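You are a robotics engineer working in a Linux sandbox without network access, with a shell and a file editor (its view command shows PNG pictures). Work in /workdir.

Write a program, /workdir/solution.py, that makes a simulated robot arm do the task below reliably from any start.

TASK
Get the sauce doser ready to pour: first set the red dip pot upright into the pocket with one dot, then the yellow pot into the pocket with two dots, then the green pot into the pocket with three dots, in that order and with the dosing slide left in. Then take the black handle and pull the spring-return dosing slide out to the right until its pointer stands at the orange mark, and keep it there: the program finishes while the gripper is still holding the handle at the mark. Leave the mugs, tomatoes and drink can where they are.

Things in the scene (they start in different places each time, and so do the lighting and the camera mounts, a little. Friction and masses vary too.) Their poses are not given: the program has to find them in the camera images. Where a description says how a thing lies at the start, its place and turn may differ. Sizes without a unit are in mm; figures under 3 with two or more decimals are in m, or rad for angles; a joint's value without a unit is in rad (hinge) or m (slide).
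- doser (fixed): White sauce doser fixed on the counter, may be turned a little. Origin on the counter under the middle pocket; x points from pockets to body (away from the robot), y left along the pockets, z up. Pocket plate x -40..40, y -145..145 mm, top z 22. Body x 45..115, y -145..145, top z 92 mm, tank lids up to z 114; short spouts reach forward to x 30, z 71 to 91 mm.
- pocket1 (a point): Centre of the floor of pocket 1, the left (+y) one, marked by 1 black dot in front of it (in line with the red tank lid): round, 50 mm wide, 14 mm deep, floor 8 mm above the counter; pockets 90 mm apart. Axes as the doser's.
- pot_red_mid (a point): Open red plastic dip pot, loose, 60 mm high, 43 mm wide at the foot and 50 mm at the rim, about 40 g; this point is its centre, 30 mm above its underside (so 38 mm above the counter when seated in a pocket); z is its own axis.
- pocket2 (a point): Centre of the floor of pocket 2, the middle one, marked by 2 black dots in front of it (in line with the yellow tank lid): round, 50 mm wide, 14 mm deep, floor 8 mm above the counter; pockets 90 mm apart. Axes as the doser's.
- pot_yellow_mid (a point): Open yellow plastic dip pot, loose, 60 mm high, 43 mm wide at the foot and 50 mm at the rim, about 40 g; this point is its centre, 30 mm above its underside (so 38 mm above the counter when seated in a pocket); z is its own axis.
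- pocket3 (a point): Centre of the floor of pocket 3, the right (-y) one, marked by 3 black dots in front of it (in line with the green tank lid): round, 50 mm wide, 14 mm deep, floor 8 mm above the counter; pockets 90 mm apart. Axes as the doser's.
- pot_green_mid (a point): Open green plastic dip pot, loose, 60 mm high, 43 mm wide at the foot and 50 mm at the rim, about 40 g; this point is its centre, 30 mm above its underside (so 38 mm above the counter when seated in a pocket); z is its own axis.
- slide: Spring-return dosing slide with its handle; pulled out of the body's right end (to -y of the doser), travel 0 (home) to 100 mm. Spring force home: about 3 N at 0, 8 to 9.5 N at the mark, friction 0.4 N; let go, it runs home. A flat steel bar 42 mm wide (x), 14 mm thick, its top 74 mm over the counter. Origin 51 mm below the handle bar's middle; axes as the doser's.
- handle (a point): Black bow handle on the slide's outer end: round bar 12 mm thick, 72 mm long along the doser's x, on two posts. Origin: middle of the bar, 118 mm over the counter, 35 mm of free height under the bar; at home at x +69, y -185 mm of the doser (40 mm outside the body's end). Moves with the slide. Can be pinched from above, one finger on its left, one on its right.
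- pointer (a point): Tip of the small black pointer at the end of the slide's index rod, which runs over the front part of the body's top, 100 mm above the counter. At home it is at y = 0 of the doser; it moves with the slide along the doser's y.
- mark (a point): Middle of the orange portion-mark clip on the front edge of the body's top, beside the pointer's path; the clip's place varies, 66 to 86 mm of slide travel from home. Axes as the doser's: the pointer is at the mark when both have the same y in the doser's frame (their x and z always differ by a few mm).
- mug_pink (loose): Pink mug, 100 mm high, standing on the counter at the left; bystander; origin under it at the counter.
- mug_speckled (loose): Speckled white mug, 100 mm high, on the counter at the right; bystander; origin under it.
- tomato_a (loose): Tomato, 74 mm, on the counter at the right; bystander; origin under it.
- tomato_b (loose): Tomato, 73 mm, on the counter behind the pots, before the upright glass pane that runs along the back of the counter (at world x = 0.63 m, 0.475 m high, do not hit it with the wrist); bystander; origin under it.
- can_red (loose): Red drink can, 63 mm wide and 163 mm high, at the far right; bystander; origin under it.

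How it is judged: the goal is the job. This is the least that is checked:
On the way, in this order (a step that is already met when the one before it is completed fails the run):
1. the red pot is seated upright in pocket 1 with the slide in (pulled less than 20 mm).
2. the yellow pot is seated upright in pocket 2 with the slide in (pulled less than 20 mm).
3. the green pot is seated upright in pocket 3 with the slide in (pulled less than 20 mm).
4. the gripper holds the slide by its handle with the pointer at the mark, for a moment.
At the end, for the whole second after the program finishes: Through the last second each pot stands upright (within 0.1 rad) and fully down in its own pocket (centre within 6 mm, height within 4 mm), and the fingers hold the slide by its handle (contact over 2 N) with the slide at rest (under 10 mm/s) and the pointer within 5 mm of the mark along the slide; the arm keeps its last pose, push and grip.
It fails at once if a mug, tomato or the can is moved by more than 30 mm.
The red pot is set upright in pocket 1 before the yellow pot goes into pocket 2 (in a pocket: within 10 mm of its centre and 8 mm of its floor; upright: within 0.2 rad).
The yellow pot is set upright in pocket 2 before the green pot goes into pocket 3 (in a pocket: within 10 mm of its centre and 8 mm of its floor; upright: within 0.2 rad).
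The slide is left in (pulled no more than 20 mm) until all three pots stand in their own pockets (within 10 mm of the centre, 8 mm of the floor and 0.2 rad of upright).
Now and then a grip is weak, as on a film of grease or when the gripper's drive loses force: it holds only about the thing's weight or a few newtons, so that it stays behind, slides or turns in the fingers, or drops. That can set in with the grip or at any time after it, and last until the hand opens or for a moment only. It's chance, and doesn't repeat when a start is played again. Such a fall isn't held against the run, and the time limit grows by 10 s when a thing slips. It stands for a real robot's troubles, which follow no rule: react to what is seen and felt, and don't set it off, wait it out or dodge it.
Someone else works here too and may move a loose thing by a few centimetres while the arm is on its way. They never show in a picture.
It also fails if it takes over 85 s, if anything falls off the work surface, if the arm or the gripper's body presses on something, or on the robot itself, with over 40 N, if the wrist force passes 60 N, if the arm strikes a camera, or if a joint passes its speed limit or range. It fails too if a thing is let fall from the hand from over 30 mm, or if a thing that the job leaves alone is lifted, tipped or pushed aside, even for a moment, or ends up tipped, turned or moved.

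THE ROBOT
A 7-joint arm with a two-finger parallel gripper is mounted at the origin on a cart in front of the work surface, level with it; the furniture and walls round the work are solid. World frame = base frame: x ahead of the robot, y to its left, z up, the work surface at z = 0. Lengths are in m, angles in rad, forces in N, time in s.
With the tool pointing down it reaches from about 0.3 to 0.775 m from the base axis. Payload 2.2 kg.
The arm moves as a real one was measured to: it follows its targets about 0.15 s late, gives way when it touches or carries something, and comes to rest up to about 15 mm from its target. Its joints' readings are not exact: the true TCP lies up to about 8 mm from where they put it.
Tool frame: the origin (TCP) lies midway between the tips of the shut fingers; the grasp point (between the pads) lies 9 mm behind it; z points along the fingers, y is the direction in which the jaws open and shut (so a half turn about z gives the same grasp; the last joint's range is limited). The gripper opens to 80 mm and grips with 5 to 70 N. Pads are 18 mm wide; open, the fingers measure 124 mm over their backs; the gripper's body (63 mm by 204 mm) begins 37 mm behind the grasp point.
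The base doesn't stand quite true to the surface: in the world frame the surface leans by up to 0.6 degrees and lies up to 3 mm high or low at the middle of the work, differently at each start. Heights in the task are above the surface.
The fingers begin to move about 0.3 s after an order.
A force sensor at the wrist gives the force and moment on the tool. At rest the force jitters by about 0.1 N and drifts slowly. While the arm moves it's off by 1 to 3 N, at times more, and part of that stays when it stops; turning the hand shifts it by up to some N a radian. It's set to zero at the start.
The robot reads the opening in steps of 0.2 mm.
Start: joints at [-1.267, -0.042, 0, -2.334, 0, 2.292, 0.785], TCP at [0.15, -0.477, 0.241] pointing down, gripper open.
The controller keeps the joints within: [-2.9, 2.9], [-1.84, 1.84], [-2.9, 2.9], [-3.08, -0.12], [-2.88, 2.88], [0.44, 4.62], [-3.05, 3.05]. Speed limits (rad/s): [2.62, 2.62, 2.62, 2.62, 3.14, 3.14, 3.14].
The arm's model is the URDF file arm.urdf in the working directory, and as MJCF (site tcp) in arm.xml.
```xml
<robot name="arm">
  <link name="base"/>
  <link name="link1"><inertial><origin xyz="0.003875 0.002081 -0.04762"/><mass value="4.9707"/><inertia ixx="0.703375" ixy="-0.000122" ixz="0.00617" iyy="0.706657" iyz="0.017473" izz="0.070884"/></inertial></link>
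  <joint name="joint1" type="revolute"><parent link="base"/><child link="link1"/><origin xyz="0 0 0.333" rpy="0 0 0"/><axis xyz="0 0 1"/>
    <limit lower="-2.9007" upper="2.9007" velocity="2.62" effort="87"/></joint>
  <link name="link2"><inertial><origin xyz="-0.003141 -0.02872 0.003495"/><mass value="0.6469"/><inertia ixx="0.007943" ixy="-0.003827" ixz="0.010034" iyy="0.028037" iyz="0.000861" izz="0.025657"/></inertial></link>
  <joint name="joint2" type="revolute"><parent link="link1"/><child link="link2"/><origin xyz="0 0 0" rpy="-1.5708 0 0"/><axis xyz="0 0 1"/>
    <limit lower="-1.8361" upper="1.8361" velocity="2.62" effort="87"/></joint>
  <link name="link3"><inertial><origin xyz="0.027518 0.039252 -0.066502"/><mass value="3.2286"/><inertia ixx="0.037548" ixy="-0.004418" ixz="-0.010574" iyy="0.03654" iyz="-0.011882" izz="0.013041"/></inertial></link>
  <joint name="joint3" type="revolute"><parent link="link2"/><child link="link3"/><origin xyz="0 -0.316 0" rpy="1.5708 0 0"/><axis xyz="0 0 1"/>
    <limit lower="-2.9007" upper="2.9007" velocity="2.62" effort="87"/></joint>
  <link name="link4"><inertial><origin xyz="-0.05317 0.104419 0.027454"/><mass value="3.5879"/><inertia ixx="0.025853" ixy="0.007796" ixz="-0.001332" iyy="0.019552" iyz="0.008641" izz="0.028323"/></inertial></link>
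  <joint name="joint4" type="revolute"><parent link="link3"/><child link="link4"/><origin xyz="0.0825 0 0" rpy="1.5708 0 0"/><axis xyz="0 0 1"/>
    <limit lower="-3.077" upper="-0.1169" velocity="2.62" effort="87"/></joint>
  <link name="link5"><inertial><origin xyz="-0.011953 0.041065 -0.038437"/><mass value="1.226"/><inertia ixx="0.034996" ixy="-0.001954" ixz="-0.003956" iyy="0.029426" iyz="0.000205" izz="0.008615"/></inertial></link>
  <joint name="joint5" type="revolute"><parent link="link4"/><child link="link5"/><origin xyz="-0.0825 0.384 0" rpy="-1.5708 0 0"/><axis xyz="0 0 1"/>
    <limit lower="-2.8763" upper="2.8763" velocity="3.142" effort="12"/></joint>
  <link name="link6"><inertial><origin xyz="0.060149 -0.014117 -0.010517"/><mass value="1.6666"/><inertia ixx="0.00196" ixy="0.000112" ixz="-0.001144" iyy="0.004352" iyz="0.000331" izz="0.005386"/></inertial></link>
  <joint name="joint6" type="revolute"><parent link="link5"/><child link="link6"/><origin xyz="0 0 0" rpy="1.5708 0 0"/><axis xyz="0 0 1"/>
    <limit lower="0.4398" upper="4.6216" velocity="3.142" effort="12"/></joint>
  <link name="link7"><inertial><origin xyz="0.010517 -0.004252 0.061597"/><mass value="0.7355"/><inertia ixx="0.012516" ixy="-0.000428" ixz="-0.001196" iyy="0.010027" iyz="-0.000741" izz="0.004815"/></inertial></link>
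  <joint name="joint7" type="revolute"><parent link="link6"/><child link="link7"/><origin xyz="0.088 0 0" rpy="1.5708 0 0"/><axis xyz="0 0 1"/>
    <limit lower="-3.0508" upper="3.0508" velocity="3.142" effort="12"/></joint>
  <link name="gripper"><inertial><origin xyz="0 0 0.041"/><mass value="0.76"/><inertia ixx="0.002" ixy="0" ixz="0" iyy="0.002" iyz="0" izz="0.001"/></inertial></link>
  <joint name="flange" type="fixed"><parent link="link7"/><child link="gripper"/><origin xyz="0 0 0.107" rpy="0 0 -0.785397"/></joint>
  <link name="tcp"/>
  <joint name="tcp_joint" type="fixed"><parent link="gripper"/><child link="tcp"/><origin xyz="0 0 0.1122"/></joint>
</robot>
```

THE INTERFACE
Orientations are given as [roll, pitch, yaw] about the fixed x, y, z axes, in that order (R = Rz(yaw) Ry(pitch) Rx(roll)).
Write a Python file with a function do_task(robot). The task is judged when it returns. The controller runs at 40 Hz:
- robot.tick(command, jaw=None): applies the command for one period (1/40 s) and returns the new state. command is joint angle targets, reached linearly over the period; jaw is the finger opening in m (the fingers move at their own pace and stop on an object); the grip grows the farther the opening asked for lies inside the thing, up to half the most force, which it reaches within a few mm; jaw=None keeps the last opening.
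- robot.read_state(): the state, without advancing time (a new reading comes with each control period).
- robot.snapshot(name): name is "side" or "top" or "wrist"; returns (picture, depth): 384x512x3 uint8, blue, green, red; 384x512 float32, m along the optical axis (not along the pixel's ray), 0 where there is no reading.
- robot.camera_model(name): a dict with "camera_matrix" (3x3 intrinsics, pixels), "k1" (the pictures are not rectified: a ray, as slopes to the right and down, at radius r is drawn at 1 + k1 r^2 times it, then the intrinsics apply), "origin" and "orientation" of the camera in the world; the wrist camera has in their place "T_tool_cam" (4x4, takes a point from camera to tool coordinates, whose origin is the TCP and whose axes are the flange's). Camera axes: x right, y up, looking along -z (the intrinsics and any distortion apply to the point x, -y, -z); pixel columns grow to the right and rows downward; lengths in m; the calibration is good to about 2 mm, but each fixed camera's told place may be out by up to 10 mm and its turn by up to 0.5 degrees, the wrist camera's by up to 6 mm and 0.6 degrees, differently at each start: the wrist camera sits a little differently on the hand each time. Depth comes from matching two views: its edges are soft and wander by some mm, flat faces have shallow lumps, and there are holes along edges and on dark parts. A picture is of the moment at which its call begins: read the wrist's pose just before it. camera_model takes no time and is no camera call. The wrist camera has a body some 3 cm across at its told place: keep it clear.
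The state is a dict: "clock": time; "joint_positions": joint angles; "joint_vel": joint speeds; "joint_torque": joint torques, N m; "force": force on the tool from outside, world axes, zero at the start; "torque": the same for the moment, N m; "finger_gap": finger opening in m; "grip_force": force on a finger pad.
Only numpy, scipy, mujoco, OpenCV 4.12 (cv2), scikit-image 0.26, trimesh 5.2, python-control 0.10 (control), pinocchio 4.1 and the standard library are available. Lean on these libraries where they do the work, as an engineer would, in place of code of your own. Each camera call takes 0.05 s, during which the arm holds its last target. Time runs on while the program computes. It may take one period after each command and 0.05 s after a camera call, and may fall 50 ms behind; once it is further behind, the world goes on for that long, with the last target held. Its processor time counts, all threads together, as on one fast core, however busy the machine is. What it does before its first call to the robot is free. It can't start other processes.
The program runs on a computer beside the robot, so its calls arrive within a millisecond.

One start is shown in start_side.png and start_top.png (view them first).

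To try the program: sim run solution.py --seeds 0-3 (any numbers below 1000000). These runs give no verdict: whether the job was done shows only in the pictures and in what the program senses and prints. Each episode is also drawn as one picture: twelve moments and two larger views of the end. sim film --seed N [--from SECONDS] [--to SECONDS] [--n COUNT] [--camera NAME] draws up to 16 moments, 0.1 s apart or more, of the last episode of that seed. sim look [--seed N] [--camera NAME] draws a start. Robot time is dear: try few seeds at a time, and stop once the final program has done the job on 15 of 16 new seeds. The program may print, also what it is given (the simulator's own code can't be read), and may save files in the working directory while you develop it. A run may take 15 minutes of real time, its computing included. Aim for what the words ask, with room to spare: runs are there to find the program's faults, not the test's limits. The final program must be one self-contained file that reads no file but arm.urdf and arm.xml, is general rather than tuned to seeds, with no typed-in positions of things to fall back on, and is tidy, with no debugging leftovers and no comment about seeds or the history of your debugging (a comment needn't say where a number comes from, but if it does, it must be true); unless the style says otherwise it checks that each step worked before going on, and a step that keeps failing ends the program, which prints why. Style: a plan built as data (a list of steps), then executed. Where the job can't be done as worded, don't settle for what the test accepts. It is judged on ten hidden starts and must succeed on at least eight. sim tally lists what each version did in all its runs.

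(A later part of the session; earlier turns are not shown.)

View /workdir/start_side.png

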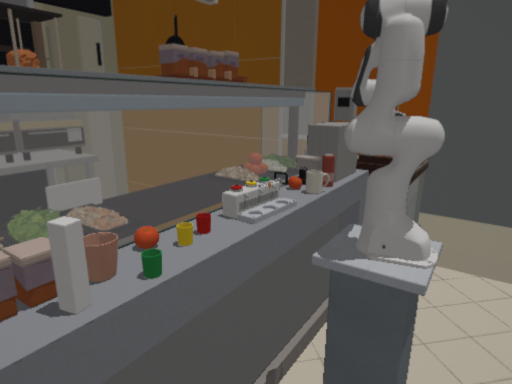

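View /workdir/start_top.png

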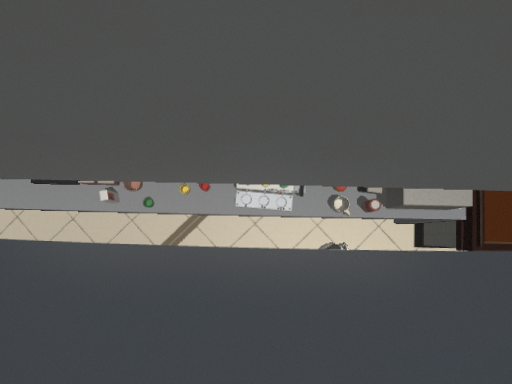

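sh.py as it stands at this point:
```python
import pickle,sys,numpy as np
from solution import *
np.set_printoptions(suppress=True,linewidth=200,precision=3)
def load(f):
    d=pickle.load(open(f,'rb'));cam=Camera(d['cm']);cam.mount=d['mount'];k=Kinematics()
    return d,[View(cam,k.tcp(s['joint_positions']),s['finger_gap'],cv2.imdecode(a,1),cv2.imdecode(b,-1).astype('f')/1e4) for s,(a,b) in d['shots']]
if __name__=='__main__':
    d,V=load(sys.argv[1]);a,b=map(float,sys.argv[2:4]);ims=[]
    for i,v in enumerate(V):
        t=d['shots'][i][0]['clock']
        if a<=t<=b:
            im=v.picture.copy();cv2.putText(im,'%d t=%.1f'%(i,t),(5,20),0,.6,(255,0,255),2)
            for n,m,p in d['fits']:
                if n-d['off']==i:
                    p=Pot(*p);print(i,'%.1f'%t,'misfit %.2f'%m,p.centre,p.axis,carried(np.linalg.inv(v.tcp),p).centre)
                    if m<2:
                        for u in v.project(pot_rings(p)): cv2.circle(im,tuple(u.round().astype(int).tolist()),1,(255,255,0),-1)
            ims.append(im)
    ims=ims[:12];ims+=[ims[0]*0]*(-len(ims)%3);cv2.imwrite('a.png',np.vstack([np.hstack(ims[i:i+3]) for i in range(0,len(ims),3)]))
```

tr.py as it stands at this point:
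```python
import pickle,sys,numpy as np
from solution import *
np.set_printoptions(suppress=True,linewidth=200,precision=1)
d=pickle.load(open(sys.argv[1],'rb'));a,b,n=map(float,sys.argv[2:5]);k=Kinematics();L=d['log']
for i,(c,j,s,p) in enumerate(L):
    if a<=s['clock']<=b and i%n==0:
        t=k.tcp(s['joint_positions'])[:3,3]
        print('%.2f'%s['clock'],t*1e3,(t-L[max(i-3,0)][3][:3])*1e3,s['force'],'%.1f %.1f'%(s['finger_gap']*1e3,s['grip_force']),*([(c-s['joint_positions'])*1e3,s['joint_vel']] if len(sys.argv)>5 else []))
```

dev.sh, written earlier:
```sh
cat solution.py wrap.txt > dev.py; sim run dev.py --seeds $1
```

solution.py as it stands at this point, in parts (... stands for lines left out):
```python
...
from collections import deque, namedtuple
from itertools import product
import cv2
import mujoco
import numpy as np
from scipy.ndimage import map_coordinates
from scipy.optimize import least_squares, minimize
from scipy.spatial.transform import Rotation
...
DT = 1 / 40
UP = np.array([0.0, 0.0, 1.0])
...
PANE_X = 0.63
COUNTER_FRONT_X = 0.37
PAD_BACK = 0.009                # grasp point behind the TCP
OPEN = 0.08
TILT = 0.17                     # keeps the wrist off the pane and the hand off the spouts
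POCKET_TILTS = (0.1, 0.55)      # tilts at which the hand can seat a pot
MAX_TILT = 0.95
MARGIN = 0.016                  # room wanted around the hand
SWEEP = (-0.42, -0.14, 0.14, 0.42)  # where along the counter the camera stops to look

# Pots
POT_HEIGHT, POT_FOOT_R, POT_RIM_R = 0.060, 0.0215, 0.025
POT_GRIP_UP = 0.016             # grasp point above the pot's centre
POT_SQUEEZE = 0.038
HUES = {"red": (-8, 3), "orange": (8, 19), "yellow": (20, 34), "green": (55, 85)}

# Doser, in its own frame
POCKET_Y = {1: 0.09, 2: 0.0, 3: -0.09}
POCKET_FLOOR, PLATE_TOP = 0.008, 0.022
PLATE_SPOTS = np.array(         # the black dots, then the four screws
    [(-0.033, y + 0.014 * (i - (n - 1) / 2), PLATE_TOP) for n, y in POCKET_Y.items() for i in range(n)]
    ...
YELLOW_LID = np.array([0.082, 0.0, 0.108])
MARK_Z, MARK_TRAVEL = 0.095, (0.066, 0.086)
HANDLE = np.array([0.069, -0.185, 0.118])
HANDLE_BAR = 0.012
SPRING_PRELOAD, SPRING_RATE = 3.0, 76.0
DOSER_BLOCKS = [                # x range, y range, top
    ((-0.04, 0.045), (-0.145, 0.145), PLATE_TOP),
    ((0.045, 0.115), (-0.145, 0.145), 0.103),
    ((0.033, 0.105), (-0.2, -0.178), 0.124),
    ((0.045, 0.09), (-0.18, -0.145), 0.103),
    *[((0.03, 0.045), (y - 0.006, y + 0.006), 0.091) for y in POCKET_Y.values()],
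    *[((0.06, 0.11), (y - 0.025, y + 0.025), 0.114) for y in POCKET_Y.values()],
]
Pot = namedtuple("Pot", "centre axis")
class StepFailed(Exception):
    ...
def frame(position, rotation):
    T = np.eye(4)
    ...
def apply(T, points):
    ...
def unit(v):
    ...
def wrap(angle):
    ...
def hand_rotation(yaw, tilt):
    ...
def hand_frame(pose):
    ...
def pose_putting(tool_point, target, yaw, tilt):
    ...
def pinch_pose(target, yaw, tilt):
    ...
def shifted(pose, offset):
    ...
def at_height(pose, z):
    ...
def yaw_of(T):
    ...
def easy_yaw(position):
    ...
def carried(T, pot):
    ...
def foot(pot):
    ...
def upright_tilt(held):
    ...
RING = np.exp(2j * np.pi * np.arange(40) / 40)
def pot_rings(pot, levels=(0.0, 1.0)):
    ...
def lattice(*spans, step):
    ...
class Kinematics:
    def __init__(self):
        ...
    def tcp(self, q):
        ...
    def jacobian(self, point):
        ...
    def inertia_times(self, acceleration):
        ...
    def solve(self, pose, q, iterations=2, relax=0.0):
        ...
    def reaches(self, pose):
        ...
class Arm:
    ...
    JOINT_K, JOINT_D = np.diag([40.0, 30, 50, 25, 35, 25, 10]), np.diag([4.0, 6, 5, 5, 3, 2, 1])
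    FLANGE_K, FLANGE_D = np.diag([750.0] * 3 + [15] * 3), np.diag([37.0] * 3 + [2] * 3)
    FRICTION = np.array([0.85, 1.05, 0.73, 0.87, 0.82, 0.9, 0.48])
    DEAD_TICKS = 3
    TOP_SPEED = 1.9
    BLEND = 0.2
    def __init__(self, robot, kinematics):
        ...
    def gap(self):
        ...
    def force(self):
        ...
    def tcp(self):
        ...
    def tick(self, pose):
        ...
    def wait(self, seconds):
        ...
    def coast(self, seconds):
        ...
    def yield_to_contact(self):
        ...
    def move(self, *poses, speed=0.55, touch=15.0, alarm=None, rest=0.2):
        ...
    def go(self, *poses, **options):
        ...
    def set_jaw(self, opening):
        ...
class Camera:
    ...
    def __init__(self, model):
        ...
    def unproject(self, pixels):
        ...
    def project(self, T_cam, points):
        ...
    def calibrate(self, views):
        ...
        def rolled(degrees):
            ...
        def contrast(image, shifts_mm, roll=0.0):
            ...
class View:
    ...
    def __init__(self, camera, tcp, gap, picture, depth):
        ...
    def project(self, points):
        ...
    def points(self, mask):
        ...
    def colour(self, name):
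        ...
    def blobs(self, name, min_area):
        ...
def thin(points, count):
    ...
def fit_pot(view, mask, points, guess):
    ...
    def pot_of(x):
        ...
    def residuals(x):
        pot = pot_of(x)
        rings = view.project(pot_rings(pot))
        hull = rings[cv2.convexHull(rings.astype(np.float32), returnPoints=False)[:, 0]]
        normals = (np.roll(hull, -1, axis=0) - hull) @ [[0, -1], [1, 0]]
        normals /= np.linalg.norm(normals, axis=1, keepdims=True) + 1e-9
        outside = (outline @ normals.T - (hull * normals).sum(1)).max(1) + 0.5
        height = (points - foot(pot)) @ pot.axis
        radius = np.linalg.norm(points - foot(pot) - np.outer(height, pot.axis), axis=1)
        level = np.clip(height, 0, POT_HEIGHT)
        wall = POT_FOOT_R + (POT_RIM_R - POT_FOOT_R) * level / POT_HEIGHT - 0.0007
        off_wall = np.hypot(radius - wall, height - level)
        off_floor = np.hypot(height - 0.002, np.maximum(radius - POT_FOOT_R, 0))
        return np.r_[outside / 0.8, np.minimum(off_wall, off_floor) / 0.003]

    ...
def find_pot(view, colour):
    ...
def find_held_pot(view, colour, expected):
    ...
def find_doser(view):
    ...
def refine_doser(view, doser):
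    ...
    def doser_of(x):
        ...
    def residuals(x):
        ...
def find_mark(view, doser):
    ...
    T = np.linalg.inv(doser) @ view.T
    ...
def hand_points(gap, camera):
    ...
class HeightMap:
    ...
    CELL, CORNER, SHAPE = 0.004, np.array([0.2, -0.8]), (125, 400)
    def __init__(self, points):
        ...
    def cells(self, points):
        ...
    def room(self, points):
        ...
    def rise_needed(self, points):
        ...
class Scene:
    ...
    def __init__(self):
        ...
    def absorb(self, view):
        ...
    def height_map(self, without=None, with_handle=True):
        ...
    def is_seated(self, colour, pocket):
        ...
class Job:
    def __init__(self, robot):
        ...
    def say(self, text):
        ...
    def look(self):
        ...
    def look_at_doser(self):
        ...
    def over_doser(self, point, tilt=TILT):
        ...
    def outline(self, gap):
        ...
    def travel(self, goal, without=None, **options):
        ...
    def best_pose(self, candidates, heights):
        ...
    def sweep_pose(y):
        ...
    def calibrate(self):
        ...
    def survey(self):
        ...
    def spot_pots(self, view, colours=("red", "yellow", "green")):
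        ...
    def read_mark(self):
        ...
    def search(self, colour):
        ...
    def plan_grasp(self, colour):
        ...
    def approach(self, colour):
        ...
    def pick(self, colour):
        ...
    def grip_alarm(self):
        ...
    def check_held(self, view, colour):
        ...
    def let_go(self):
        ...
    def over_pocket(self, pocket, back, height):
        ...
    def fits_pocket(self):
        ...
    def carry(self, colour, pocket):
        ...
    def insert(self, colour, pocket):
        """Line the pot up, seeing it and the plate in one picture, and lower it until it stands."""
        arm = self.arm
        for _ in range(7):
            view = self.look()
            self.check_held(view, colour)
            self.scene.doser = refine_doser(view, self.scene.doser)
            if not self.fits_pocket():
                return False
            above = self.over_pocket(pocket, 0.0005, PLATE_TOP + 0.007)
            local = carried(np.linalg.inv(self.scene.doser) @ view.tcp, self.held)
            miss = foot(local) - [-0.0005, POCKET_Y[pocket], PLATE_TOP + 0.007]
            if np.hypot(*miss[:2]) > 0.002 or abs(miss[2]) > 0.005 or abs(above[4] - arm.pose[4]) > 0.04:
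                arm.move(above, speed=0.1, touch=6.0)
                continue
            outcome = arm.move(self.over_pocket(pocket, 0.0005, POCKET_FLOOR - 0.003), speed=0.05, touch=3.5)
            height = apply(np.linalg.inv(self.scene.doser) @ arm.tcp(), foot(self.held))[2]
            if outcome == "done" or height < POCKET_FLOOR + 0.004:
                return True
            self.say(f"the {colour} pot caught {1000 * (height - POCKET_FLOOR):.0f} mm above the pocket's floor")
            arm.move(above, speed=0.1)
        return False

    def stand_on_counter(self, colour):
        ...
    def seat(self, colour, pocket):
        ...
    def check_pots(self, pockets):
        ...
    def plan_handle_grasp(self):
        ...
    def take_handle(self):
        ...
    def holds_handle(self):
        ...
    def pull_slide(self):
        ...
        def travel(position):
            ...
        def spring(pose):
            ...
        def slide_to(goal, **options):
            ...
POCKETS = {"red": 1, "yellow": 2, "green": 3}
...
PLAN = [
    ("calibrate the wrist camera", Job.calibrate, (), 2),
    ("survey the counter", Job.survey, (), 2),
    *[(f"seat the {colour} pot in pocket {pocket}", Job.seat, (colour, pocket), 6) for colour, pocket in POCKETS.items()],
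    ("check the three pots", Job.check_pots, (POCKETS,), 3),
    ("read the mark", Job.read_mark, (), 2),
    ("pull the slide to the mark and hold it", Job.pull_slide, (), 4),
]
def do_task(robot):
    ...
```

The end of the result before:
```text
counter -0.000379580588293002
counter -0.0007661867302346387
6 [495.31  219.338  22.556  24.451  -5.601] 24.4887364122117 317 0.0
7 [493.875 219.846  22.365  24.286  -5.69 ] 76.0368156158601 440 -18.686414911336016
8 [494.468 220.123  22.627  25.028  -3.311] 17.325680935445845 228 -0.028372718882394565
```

```bash
cd /workdir; cat > shp3.py <<'E'
from sh import *
import solution as S
d,V=load('data/r_21341740.pkl');Tg=V[8].tcp.copy();Tg[:3,3]=[.4948,.2201,.0353]
for a,b in((21.5,25),(22,24.7),(22.3,24.7),(22.5,24.7),(22.3,25),(22.5,24.4)):
    S.POT_FOOT_R,S.POT_RIM_R=a/1e3,b/1e3;print(a,b)
    for i,c in((5,'red'),(6,'red'),(7,'red'),(8,'red'),(10,'red')):
        v=V[i];G=Tg if i<8 else v.tcp
        m,p=next(v.blobs(c,500));e,pot=fit_pot(v,m,p,Pot(np.median(p,0),UP));h=carried(np.linalg.inv(G),pot);print('  ',i,round(e,2),(foot(h)*1e3).round(1),(h.centre*1e3).round(1),pot.axis)
E
python3 shp3.py
```

```text
21.5 25
   5 0.45 [13.4  4.2 27.8] [10.2  5.8 -2. ] [-0.055  0.06   0.997]
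   6 0.58 [ 5.2 -0.9 35.1] [ 1.5 -0.9  5.4] [-0.046  0.008  0.999]
   7 0.69 [ 6.4 -0.2 36.2] [ 2.2 -0.4  6.5] [-0.031  0.     1.   ]
   8 0.25 [ 8.7 -0.4 30.8] [ 3.4 -0.5  1.3] [ 0.007 -0.004  1.   ]
   10 0.3 [ 8.8 -0.3 30.8] [ 3.3 -0.6  1.3] [ 0.002 -0.011  1.   ]
22 24.7
   5 0.43 [12.9  3.9 27.3] [10.1  5.7 -2.5] [-0.066  0.069  0.995]
   6 0.48 [ 4.7 -0.8 34.9] [ 1.2 -0.9  5.1] [-0.054  0.003  0.999]
   7 0.57 [ 5.7 -0.2 36. ] [ 2.  -0.4  6.2] [-0.047  0.001  0.999]
   8 0.26 [ 7.4 -0.2 32.1] [ 3.1 -0.4  2.4] [-0.029 -0.003  1.   ]
   10 0.32 [ 7.3 -0.  32.3] [ 2.9 -0.5  2.7] [-0.036 -0.014  0.999]
22.3 24.7
   5 0.48 [12.6  3.6 27.3] [ 9.9  5.6 -2.5] [-0.073  0.075  0.994]
   6 0.52 [ 4.3 -0.6 35.1] [ 1.  -0.8  5.3] [-0.062  0.002  0.998]
   7 0.59 [ 5.2 -0.1 36.2] [ 1.8 -0.3  6.4] [-0.055  0.001  0.998]
   8 0.31 [ 6.5 -0.  33.1] [ 2.7 -0.3  3.4] [-0.045 -0.005  0.999]
   10 0.37 [ 6.4  0.1 33.4] [ 2.6 -0.5  3.6] [-0.055 -0.018  0.998]
22.5 24.7
   5 0.51 [12.3  3.5 27.2] [ 9.9  5.5 -2.6] [-0.079  0.081  0.994]
   6 0.54 [ 4.  -0.6 35.2] [ 0.9 -0.8  5.3] [-0.068  0.002  0.998]
   7 0.61 [ 4.9 -0.1 36.3] [ 1.6 -0.3  6.5] [-0.06   0.002  0.998]
   8 0.34 [ 5.9  0.1 33.9] [ 2.5 -0.3  4.1] [-0.058 -0.006  0.998]
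   10 0.41 [ 5.8  0.3 34.2] [ 2.3 -0.5  4.4] [-0.069 -0.02   0.997]
22.3 25
   5 0.57 [12.4  3.4 27.7] [ 9.9  5.5 -2.1] [-0.076  0.082  0.994]
   6 0.67 [ 4.1 -0.6 35.6] [ 1.  -0.8  5.8] [-0.066  0.004  0.998]
   7 0.75 [ 5.1 -0.1 36.8] [ 1.6 -0.3  7. ] [-0.052  0.003  0.999]
   8 0.36 [ 6.4  0.  33.5] [ 2.5 -0.3  3.8] [-0.04  -0.007  0.999]
   10 0.42 [ 6.3  0.2 33.7] [ 2.4 -0.6  3.9] [-0.052 -0.022  0.998]
22.5 24.4
   5 0.44 [12.4  3.6 26.7] [ 9.9  5.6 -3.1] [-0.076  0.077  0.994]
   6 0.42 [ 4.1 -0.7 34.3] [ 1.1 -0.9  4.4] [-0.069  0.002  0.998]
   7 0.49 [ 5.1 -0.1 35.6] [ 1.9 -0.4  5.7] [-0.066  0.001  0.998]
   8 0.3 [ 6.   0.1 33.5] [ 2.8 -0.3  3.7] [-0.064 -0.004  0.998]
   10 0.36 [ 5.8  0.2 33.9] [ 2.5 -0.4  4.1] [-0.073 -0.016  0.997]
```

```bash
cd /workdir; python3 - <<'E'
s=open('solution.py').read()
s=s.replace("0.060, 0.0215, 0.025\n","0.060, 0.0222, 0.0245   # radii that fit its faceted outline\n")
s=s.replace("np.minimum(off_wall, off_floor) / 0.003","np.minimum(off_wall, off_floor) / 0.0035")
s=s.replace("over_pocket(pocket, 0.0005,","over_pocket(pocket, 0.001,").replace("[-0.0005, POCKET_Y","[-0.001, POCKET_Y").replace("POCKET_FLOOR - 0.003), speed=0.05","POCKET_FLOOR - 0.0015), speed=0.05")
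s=s.replace("height < POCKET_FLOOR + 0.004","height < (POCKET_FLOOR + PLATE_TOP) / 2")
open('solution.py','w').write(s)
s=open('wrap.txt').read()
s=s.replace("_fp=fit_pot",'''_is=Scene.is_seated
def _s(s,c,k):
    p=carried(np.linalg.inv(s.doser),s.pots[c]);print('        seat',c,((p.centre-[0,POCKET_Y[k],.038])*1e3).round(1),p.axis.round(2));return _is(s,c,k)
Scene.is_seated=_s
_fp=fit_pot''')
open('wrap.txt','w').write(s)
E
sh dev.sh 0-3 83
```

```text
seed 0: ran (53.65 s, 0.33 s of it while the program computed)
  peaks (forces smoothed over 0.04 s; joint_speed as a share of its limit): {'wrist_N': 8.75, 'joint_speed': 0.54}
  printed:
    [  4.0 s] camera mount corrected by [ 3.  -0.2  4.5] mm
    [  4.0 s] calibrate the wrist camera: done
    [  7.8 s] survey the counter: done
    [ 12.6 s] the grip on the red pot has changed
    [ 13.9 s] seat the red pot in pocket 1: the red pot has slipped from the fingers
            seat red [ 0.  -0.2  0.8] [-0.06 -0.01  1.  ]
    [ 23.2 s] seat the red pot in pocket 1: done
            seat yellow [-0.8 -0.6  0.7] [-0.06 -0.01  1.  ]
    [ 33.4 s] seat the yellow pot in pocket 2: done
            seat green [-0.1 -0.9  0.2] [-0.06 -0.01  1.  ]
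    [ 43.0 s] seat the green pot in pocket 3: done
            seat red [-0.3 -1.   3. ] [-0.06 -0.07  1.  ]
            seat yellow [-1.3 -0.6  2.5] [-0.04 -0.01  1.  ]
            seat green [-0.7 -0.2  2. ] [-0.06  0.05  1.  ]
    [ 44.0 s] check the three pots: done
    [ 44.8 s] the mark is at 67.7 mm of travel
    [ 44.8 s] read the mark: done
    [ 52.0 s] holding the slide +0.3 mm from the mark against 8.5 N
    [ 52.0 s] pull the slide to the mark and hold it: done
    data/r_21479597.pkl
seed 1: ran (51.48 s, 0.96 s of it while the program computed)
  peaks (forces smoothed over 0.04 s; joint_speed as a share of its limit): {'wrist_N': 9.8, 'joint_speed': 0.56}
  printed:
    [  4.0 s] camera mount corrected by [2.1 5.8 3.8] mm
    [  4.0 s] calibrate the wrist camera: done
    [  7.8 s] survey the counter: done
            seat red [ 0.2 -0.5  1. ] [-0.05 -0.01  1.  ]
    [ 16.8 s] seat the red pot in pocket 1: done
            seat yellow [ 0.1 -0.6  0.7] [-0.04  0.    1.  ]
    [ 28.6 s] seat the yellow pot in pocket 2: done
            seat green [ 0.2 -0.3  0. ] [-0.08 -0.01  1.  ]
    [ 40.6 s] seat the green pot in pocket 3: done
            seat red [ 0.4 -0.6  1.1] [-0.03 -0.05  1.  ]
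            seat yellow [-0.  -0.7  1.5] [-0.03 -0.    1.  ]
            seat green [-0.3 -1.5  0.8] [-0.06  0.1   0.99]
    [ 41.8 s] check the three pots: done
    [ 42.8 s] the mark is at 76.6 mm of travel
    [ 42.8 s] read the mark: done
    [ 49.9 s] holding the slide +0.7 mm from the mark against 9.0 N
    [ 49.9 s] pull the slide to the mark and hold it: done
    data/r_21455000.pkl
seed 2: ran (45.98 s, 0.65 s of it while the program computed)
  peaks (forces smoothed over 0.04 s; joint_speed as a share of its limit): {'wrist_N': 9.21, 'joint_speed': 0.68}; upsets: ['pot_red was moved 19 mm at 8.5 s']
  printed:
    [  4.0 s] camera mount corrected by [4.3 0.7 2.2] mm
    [  4.0 s] calibrate the wrist camera: done
    [  7.8 s] survey the counter: done
            seat red [-0.7 -0.2  0.6] [-0.06 -0.01  1.  ]
    [ 16.1 s] seat the red pot in pocket 1: done
            seat yellow [-0.2 -0.4  0.8] [-0.05 -0.01  1.  ]
    [ 26.6 s] seat the yellow pot in pocket 2: done
            seat green [0.5 0.1 0.4] [-0.05 -0.01  1.  ]
    [ 36.0 s] seat the green pot in pocket 3: done
            seat red [-1.2 -0.8  2.7] [-0.07 -0.07  0.99]
            seat yellow [-1.  -0.5  2.7] [-0.05 -0.01  1.  ]
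            seat green [-0.   0.8  1.9] [-0.06  0.05  1.  ]
    [ 37.0 s] check the three pots: done
    [ 37.8 s] the mark is at 71.5 mm of travel
    [ 37.8 s] read the mark: done
    [ 44.4 s] holding the slide +0.2 mm from the mark against 8.9 N
    [ 44.4 s] pull the slide to the mark and hold it: done
    data/r_21450799.pkl
seed 3: ran (48.93 s, 0.3 s of it while the program computed)
  peaks (forces smoothed over 0.04 s; joint_speed as a share of its limit): {'wrist_N': 9.77, 'joint_speed': 0.57}; upsets: ['pot_red was moved 25 mm at 6.2 s']
  printed:
    [  4.0 s] camera mount corrected by [-0.7  1.4  5.1] mm
    [  4.0 s] calibrate the wrist camera: done
    [  7.8 s] survey the counter: done
            seat red [-0.7 -0.3  0.4] [-0.07 -0.    1.  ]
    [ 16.0 s] seat the red pot in pocket 1: done
            seat yellow [ 0.2 -0.6  0.4] [-0.04 -0.    1.  ]
    [ 27.4 s] seat the yellow pot in pocket 2: done
            seat green [-0.  -0.9  0.3] [-0.05 -0.01  1.  ]
    [ 38.4 s] seat the green pot in pocket 3: done
            seat red [-1.1 -1.   2.6] [-0.06 -0.06  1.  ]
            seat yellow [-0.3 -0.6  1.9] [-0.05 -0.    1.  ]
            seat green [-0.5 -0.2  2.4] [-0.06  0.05  1.  ]
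    [ 39.5 s] check the three pots: done
    [ 40.3 s] the mark is at 77.1 mm of travel
    [ 40.3 s] read the mark: done
    [ 47.3 s] holding the slide +0.3 mm from the mark against 9.1 N
    [ 47.3 s] pull the slide to the mark and hold it: done
    data/r_21450668.pkl
seed 0 drawn, picture: /workdir/pics/film_33_0.png
seed 1 drawn, picture: /workdir/pics/film_33_1.png
seed 2 drawn, picture: /workdir/pics/film_33_2.png
seed 3 drawn, picture: /workdir/pics/film_33_3.png
4 run
```

View /workdir/pics/film_33_0.png

```bash
cd /workdir; f=data/r_21479597.pkl; python3 tr.py $f 11.0 14 2; python3 tr.py $f 46 52 4;python3 sh.py $f 9 17 >/dev/null
```

View /workdir/a.png

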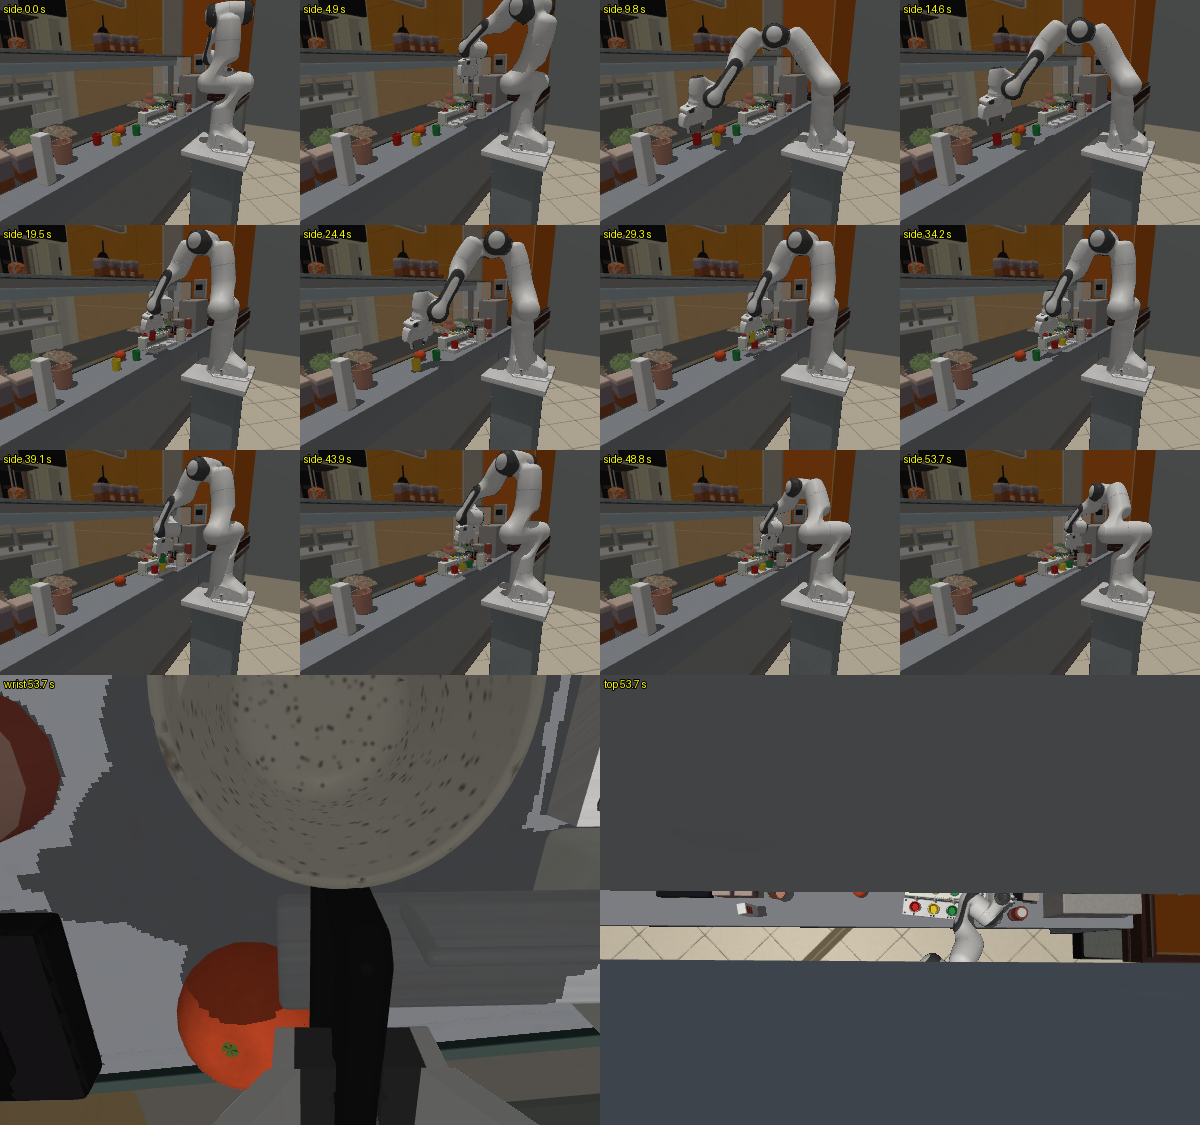

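```text
11.03 [575.1 330.8  39.9] [ 0.3  0.4 -0.4] [ 0.6 -1.4  0.2] 71.5 0.0
11.07 [575.1 330.7  39.9] [ 0.3  0.4 -0.4] [ 0.6 -1.4  0.1] 66.7 0.0
11.12 [575.1 330.7  39.9] [ 0.3  0.4 -0.4] [ 0.6 -1.5  0.1] 61.8 0.0
11.18 [575.2 330.7  39.9] [ 0.3  0.4 -0.4] [ 0.5 -1.5  0.1] 56.9 0.0
11.22 [575.2 330.7  39.9] [ 0.3  0.4 -0.4] [ 0.6 -1.4  0.1] 51.8 0.0
11.28 [575.2 330.7  39.9] [ 0.3  0.4 -0.4] [ 0.2 -1.5  0.6] 48.5 35.0
11.32 [575.2 330.7  40. ] [ 0.3  0.4 -0.4] [ 0.3 -1.6  0.9] 48.5 34.9
11.38 [575.2 330.7  39.9] [ 0.3  0.4 -0.4] [ 0.3 -1.7  0.8] 48.5 34.9
11.43 [575.2 330.7  39.9] [ 0.3  0.4 -0.4] [ 0.4 -1.6  0.8] 48.5 34.9
11.47 [575.1 330.7  39.9] [ 0.2  0.4 -0.6] [ 0.4 -1.5 -0.6] 49.2 8.3
11.53 [575.4 330.8  41.1] [ 0.5  0.5 -1.5] [ 0.2 -1.7 -3. ] 49.5 2.4
11.57 [575.8 330.9  45.4] [ 0.9  0.6 -2.5] [ 0.7 -1.6 -2.1] 49.5 1.9
11.62 [576.4 331.1  52.4] [ 1.5  0.8 -2.2] [ 0.2 -2.2  0.2] 48.5 1.7
11.68 [576.7 331.3  59.3] [ 1.8  0.9 -0.7] [ 0.9 -2.2  2.2] 48.5 1.9
11.72 [576.5 331.3  63.3] [1.7 1.  1.1] [ 1.4 -1.8  2.9] 48.5 1.9
11.78 [576.1 331.1  63.8] [1.2 0.8 1.4] [ 0.8 -1.7  0.8] 48.5 1.9
11.88 [574.6 330.2  62.2] [-0.3 -0.2 -0.1] [ 0.4 -1.8 -0.5] 48.5 1.9
11.93 [574.4 330.   62. ] [-0.4 -0.3 -0.4] [ 1.  -1.6 -0. ] 48.5 1.9
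11.97 [574.6 330.   62.2] [-0.3 -0.4 -0.6] [ 0.8 -2.  -1.5] 48.5 1.9
12.03 [575.  330.3  64.1] [ 0.1 -0.  -1.4] [ 0.7 -2.4 -2.7] 48.5 1.9
12.07 [575.6 330.8  69.2] [ 0.8  0.4 -2.2] [ 0.9 -1.4 -3. ] 46.6 0.0
12.12 [576.3 331.2  78.1] [ 1.4  0.9 -2.4] [ 1.4 -2.1 -2.6] 41.0 0.0
12.18 [576.9 331.5  90.4] [ 2.   1.1 -1.6] [ 1.3 -1.3 -0.9] 39.0 0.0
12.22 [577.1 331.5 102.8] [2.2 1.2 0.4] [ 1.1 -1.8  2.2] 38.4 0.0
12.28 [576.7 331.3 113. ] [1.8 1.  2.1] [ 0.4 -0.1  1.8] 38.0 0.0
12.32 [576.  330.8 119.6] [1.1 0.5 2.7] [ 0.6 -0.8  2.1] 38.0 0.0
12.38 [575.1 330.5 122.8] [0.2 0.1 2. ] [ 0.3 -1.5  1.5] 38.0 0.0
12.43 [574.5 330.2 123.1] [-0.4 -0.1  0.8] [ 0.2 -1.3  1. ] 38.0 0.0
12.47 [574.2 330.  122. ] [-0.7 -0.3 -0.3] [ 0.3 -1.2 -0.3] 38.0 0.0
12.53 [574.  329.8 121.1] [-0.9 -0.5 -1.2] [ 0.7 -1.2 -1.1] 38.0 0.0
12.62 [574.7 330.2 121.9] [-0.2 -0.2 -0.4] [ 0.7 -1.3  0.2] 38.0 0.0
12.68 [575.  330.4 122.3] [0.1 0.  0. ] [ 0.8 -1.6 -0.1] 38.0 0.0
12.72 [575.1 330.4 122.4] [0.2 0.1 0.1] [ 0.7 -1.4  0.1] 38.0 0.0
12.78 [575.1 330.4 122.4] [0.2 0.1 0.1] [ 0.7 -1.5 -0.1] 38.0 0.0
12.82 [575.1 330.4 122.4] [0.2 0.1 0.1] [ 0.9 -1.2  0. ] 38.0 0.0
12.88 [575.1 330.5 122.4] [0.2 0.1 0.1] [ 0.9 -1.3 -0. ] 38.0 0.0
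12.93 [575.1 330.4 122.4] [0.2 0.1 0.1] [ 0.8 -1.4 -0. ] 38.7 0.0
12.97 [575.1 330.4 122.4] [0.2 0.1 0.1] [ 0.9 -1.4  0. ] 42.0 0.0
13.03 [575.1 330.4 122.4] [0.2 0.1 0.1] [ 0.9 -1.5 -0. ] 46.4 0.0
13.07 [575.1 330.4 122.4] [0.2 0.1 0.1] [ 1.  -1.4 -0. ] 51.3 0.0
13.12 [575.1 330.4 122.4] [0.2 0.1 0.1] [ 0.9 -1.4  0.1] 56.3 0.0
13.18 [575.1 330.4 122.4] [0.2 0.1 0.1] [ 0.9 -1.3 -0. ] 60.8 0.0
13.22 [575.1 330.4 122.4] [0.2 0.1 0.1] [ 0.8 -1.5  0.1] 63.0 0.0
13.28 [575.1 330.4 122.4] [0.2 0.1 0.1] [ 0.9 -1.4 -0. ] 63.6 0.0
13.32 [575.  330.4 122.4] [ 0.2  0.1 -0. ] [ 0.8 -1.5 -0. ] 63.8 0.0
13.38 [575.1 330.5 123.1] [ 0.3  0.2 -0.6] [ 0.9 -1.2 -1.9] 64.0 0.0
13.43 [574.9 330.7 126.4] [ 0.6  0.4 -1.7] [ 0.9 -0.8 -1.9] 64.0 0.0
13.47 [574.4 331.  133.5] [ 1.   0.7 -2.4] [-0.1 -1.  -1.9] 64.0 0.0
13.53 [573.8 331.3 144.4] [ 1.4  0.9 -2. ] [ 0.1 -0.4 -2.5] 64.0 0.0
13.57 [572.7 331.4 157.9] [ 1.7  1.1 -0.8] [ 0.9 -1.5 -1.2] 64.0 0.0
13.62 [571.2 331.4 171.9] [1.5 1.1 0.9] [-0.3 -1.3 -0.4] 64.0 0.0
13.68 [569.5 331.2 184.4] [0.9 0.8 2.4] [ 1.1 -1.2  2.4] 64.0 0.0
13.72 [567.9 330.8 193.5] [0.2 0.4 3.2] [-0.6 -1.2  2. ] 64.0 0.0
13.78 [567.1 330.5 198.5] [-0.   0.2  3.2] [ 0.3 -1.7  3.1] 64.0 0.0
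13.82 [566.8 330.5 199.3] [-0.1  0.1  2.2] [ 1.  -0.9  1.6] 64.0 0.0
13.88 [566.1 329.8 197.7] [-0.8 -0.5  0.4] [-0.3 -1.3 -0.4] 64.0 0.0
13.93 [565.7 329.5 196.2] [-1.2 -0.8 -1.1] [ 0.3 -1.7 -0.8] 64.0 0.0
46.02 [ 471.3 -370.8  168.5] [-1.   0.5  0. ] [-1.  -1.4  0.7] 44.0 0.0
46.12 [ 483.5 -375.6  162.8] [-1.4  1.2  1.7] [-2.  -1.4  0.8] 44.0 0.0
46.23 [ 503.8 -383.7  151.6] [0.1 1.3 1.3] [ 1.3 -2.4  1.3] 44.0 0.0
46.33 [ 520.3 -390.9  140.6] [ 1.5  0.6 -1. ] [ 2.5 -1.6 -2.9] 44.0 0.0
46.42 [ 524.8 -394.5  136.3] [ 0.9 -0.8 -2.3] [ 1.8 -1.6 -1.9] 44.0 0.0
46.52 [ 524.4 -395.1  137.4] [ 0.4 -1.4 -0.8] [ 0.8 -1.5  1.1] 44.0 0.0
46.62 [ 523.9 -394.   133.5] [-0.  -0.2  0.6] [ 1.6 -2.1  1.4] 44.0 0.0
46.73 [ 523.2 -393.5  122. ] [-0.8  0.3  0.3] [-1.5 -0.6 -0.1] 44.0 0.0
46.83 [ 523.2 -393.6  110.5] [-0.8  0.1 -1.3] [-0.2 -1.8 -1.4] 44.0 0.0
46.92 [ 523.5 -393.5  107. ] [-0.5  0.2 -1.6] [ 0.3 -0.7 -0.6] 44.0 0.0
47.02 [ 524.3 -394.3  108.4] [ 0.3 -0.5 -0.1] [ 0.8 -1.8  0.4] 44.0 0.0
47.12 [ 524.1 -394.1  108.3] [ 0.1 -0.3 -0.3] [ 0.4 -1.1 -0. ] 44.0 0.0
47.23 [ 524.  -394.1  108.2] [ 0.  -0.3 -0.3] [ 0.7 -1.3 -0.1] 44.0 0.0
47.33 [ 524.  -394.1  108.3] [ 0.  -0.3 -0.3] [ 0.6 -1.1 -0. ] 44.0 0.0
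47.42 [ 524.  -394.1  108.3] [ 0.1 -0.3 -0.3] [ 0.6 -1.3  0.1] 41.8 0.0
47.52 [ 524.  -394.   108.3] [ 0.1 -0.3 -0.3] [ 0.6 -1.3 -0. ] 33.1 0.0
47.62 [ 524.  -394.1  108.3] [ 0.  -0.3 -0.3] [ 0.6 -1.3  0. ] 23.3 0.0
47.73 [ 524.2 -393.6  108.2] [ 0.2  0.2 -0.4] [-1.1  2.2  2.6] 13.4 1.7
47.83 [ 524.3 -392.9  108.2] [ 0.3  0.9 -0.3] [-1.1  2.1  1.8] 11.3 35.0
47.92 [ 524.3 -392.9  108.2] [ 0.3  0.9 -0.4] [-1.   1.7  1.3] 11.3 35.0
48.02 [ 524.2 -392.6  108.2] [ 0.2  0.8 -0.4] [0.1 1.  1.6] 11.3 35.0
48.12 [ 524.3 -391.5  108.2] [ 0.3  1.3 -0.4] [-0.2  1.2  0.6] 11.3 35.0
48.23 [ 524.4 -391.3  108.2] [ 0.3  1.4 -0.4] [-0.2  1.   0.8] 11.3 35.0
48.33 [ 524.3 -391.4  108.2] [ 0.3  1.3 -0.4] [-0.1  1.1  0.9] 11.3 35.0
48.42 [ 524.4 -391.1  108.2] [ 0.3  0.9 -0.3] [ 0.9  0.  -0.2] 11.3 35.0
48.52 [ 524.4 -391.2  108.2] [ 0.2  0.6 -0.4] [0.7 0.  0.3] 11.3 35.0
48.62 [ 524.4 -391.1  108.2] [ 0.2  0.6 -0.4] [ 0.7 -0.   0.4] 11.3 35.0
48.73 [ 524.4 -391.1  108.2] [ 0.2  0.4 -0.4] [ 0.5 -0.8  0.3] 11.3 35.0
48.83 [ 524.4 -391.1  108.2] [ 0.2 -0.3 -0.3] [ 0.4 -0.5  0.4] 11.3 35.0
48.92 [ 524.4 -391.1  108.2] [ 0.2 -0.4 -0.4] [ 0.3 -1.   0.3] 11.3 35.0
49.02 [ 524.4 -391.1  108.2] [ 0.2 -0.4 -0.3] [ 0.6 -1.1  0.1] 11.3 35.0
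49.12 [ 524.4 -391.   108.2] [ 0.1 -1.  -0.4] [ 0.6 -1.9  0.2] 11.3 35.0
49.23 [ 524.4 -391.1  108.2] [ 0.1 -1.3 -0.4] [ 0.4 -2.   0.1] 11.3 35.0
49.33 [ 524.5 -391.   108.2] [ 0.1 -1.2 -0.4] [ 0.3 -2.3 -0. ] 11.3 35.0
49.42 [ 524.5 -391.   108.2] [ 0.1 -1.6 -0.4] [ 0.3 -3.3 -0.2] 11.3 35.0
49.52 [ 524.5 -390.9  108.2] [ 0.1 -2.1 -0.4] [ 1.  -4.2 -0.9] 11.3 35.0
49.62 [ 524.5 -390.9  108.2] [ 0.1 -2.2 -0.4] [ 1.  -4.2 -0.8] 11.3 35.0
49.73 [ 524.4 -391.1  108.3] [-0.  -0.1  0.1] [ 1.9 -1.6 -1.4] 11.3 35.0
49.83 [ 524.4 -391.2  108.2] [-0.   0.4  0. ] [ 1.3  0.4 -0.5] 11.3 35.0
49.92 [ 524.3 -392.1  108.3] [0.1 1.7 0.1] [ 1.9  3.2 -1.3] 11.3 35.0
50.02 [ 523.8 -396.4  108.3] [-0.   1.4  0.1] [ 2.8  3.9 -1.4] 11.3 35.0
50.12 [ 523.1 -403.   108.2] [-0.2  0.7  0. ] [ 1.8  4.  -1.2] 11.3 35.0
50.23 [ 522.3 -410.6  108.2] [-0.4  0.6  0. ] [ 1.2  4.7 -0.9] 11.3 35.0
50.33 [ 521.3 -419.   108.2] [-0.5  0.8 -0. ] [ 1.2  5.  -1.4] 11.3 35.0
50.42 [ 520.4 -427.9  108.1] [-0.7  0.8 -0.1] [ 1.   5.6 -1.4] 11.3 35.0
50.52 [ 519.4 -436.8  108.1] [-0.9  0.5 -0.1] [-0.2  6.  -1.7] 11.3 35.0
50.62 [ 518.6 -444.4  108. ] [-1.1  0.5 -0.2] [ 0.3  6.8 -1.1] 11.3 35.0
50.73 [ 517.9 -450.8  108. ] [-1.2  0.2 -0.2] [ 0.6  6.8 -1. ] 11.3 35.0
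50.83 [ 517.4 -455.3  108. ] [-1.3 -0.  -0.3] [ 0.1  7.2 -0.6] 11.3 35.0
50.92 [ 517.1 -457.7  108. ] [-1.4 -0.1 -0.3] [ 0.   6.8 -1.2] 11.3 35.0
51.02 [ 517.  -458.5  108. ] [-1.4 -0.1 -0.3] [ 0.3  6.9 -1.4] 11.3 35.0
51.12 [ 517.  -458.5  108. ] [-1.4 -0.1 -0.3] [ 0.1  6.9 -1.2] 11.3 35.0
51.23 [ 517.  -458.5  108. ] [-1.4 -0.1 -0.3] [ 0.   7.  -1.1] 11.3 35.0
51.33 [ 517.  -458.5  108. ] [-1.4 -0.1 -0.3] [-0.2  7.1 -1.2] 11.3 35.0
51.42 [ 517.  -458.5  108. ] [-1.4 -0.2 -0.3] [-0.4  7.1 -1.1] 11.3 35.0
51.52 [ 517.1 -458.5  108. ] [-1.3 -0.1 -0.3] [-0.4  7.1 -1.1] 11.3 35.0
51.62 [ 517.1 -458.5  108. ] [-1.4 -0.1 -0.3] [-0.4  7.1 -1.1] 11.3 35.0
51.73 [ 517.1 -458.5  108. ] [-1.4 -0.1 -0.2] [-0.4  7.1 -1.2] 11.3 35.0
51.83 [ 517.  -458.5  108. ] [-1.4 -0.1 -0.3] [-0.3  7.1 -1.2] 11.3 35.0
51.92 [ 517.1 -458.5  108. ] [-1.4 -0.2 -0.3] [-0.4  7.1 -1.2] 11.3 35.0
```

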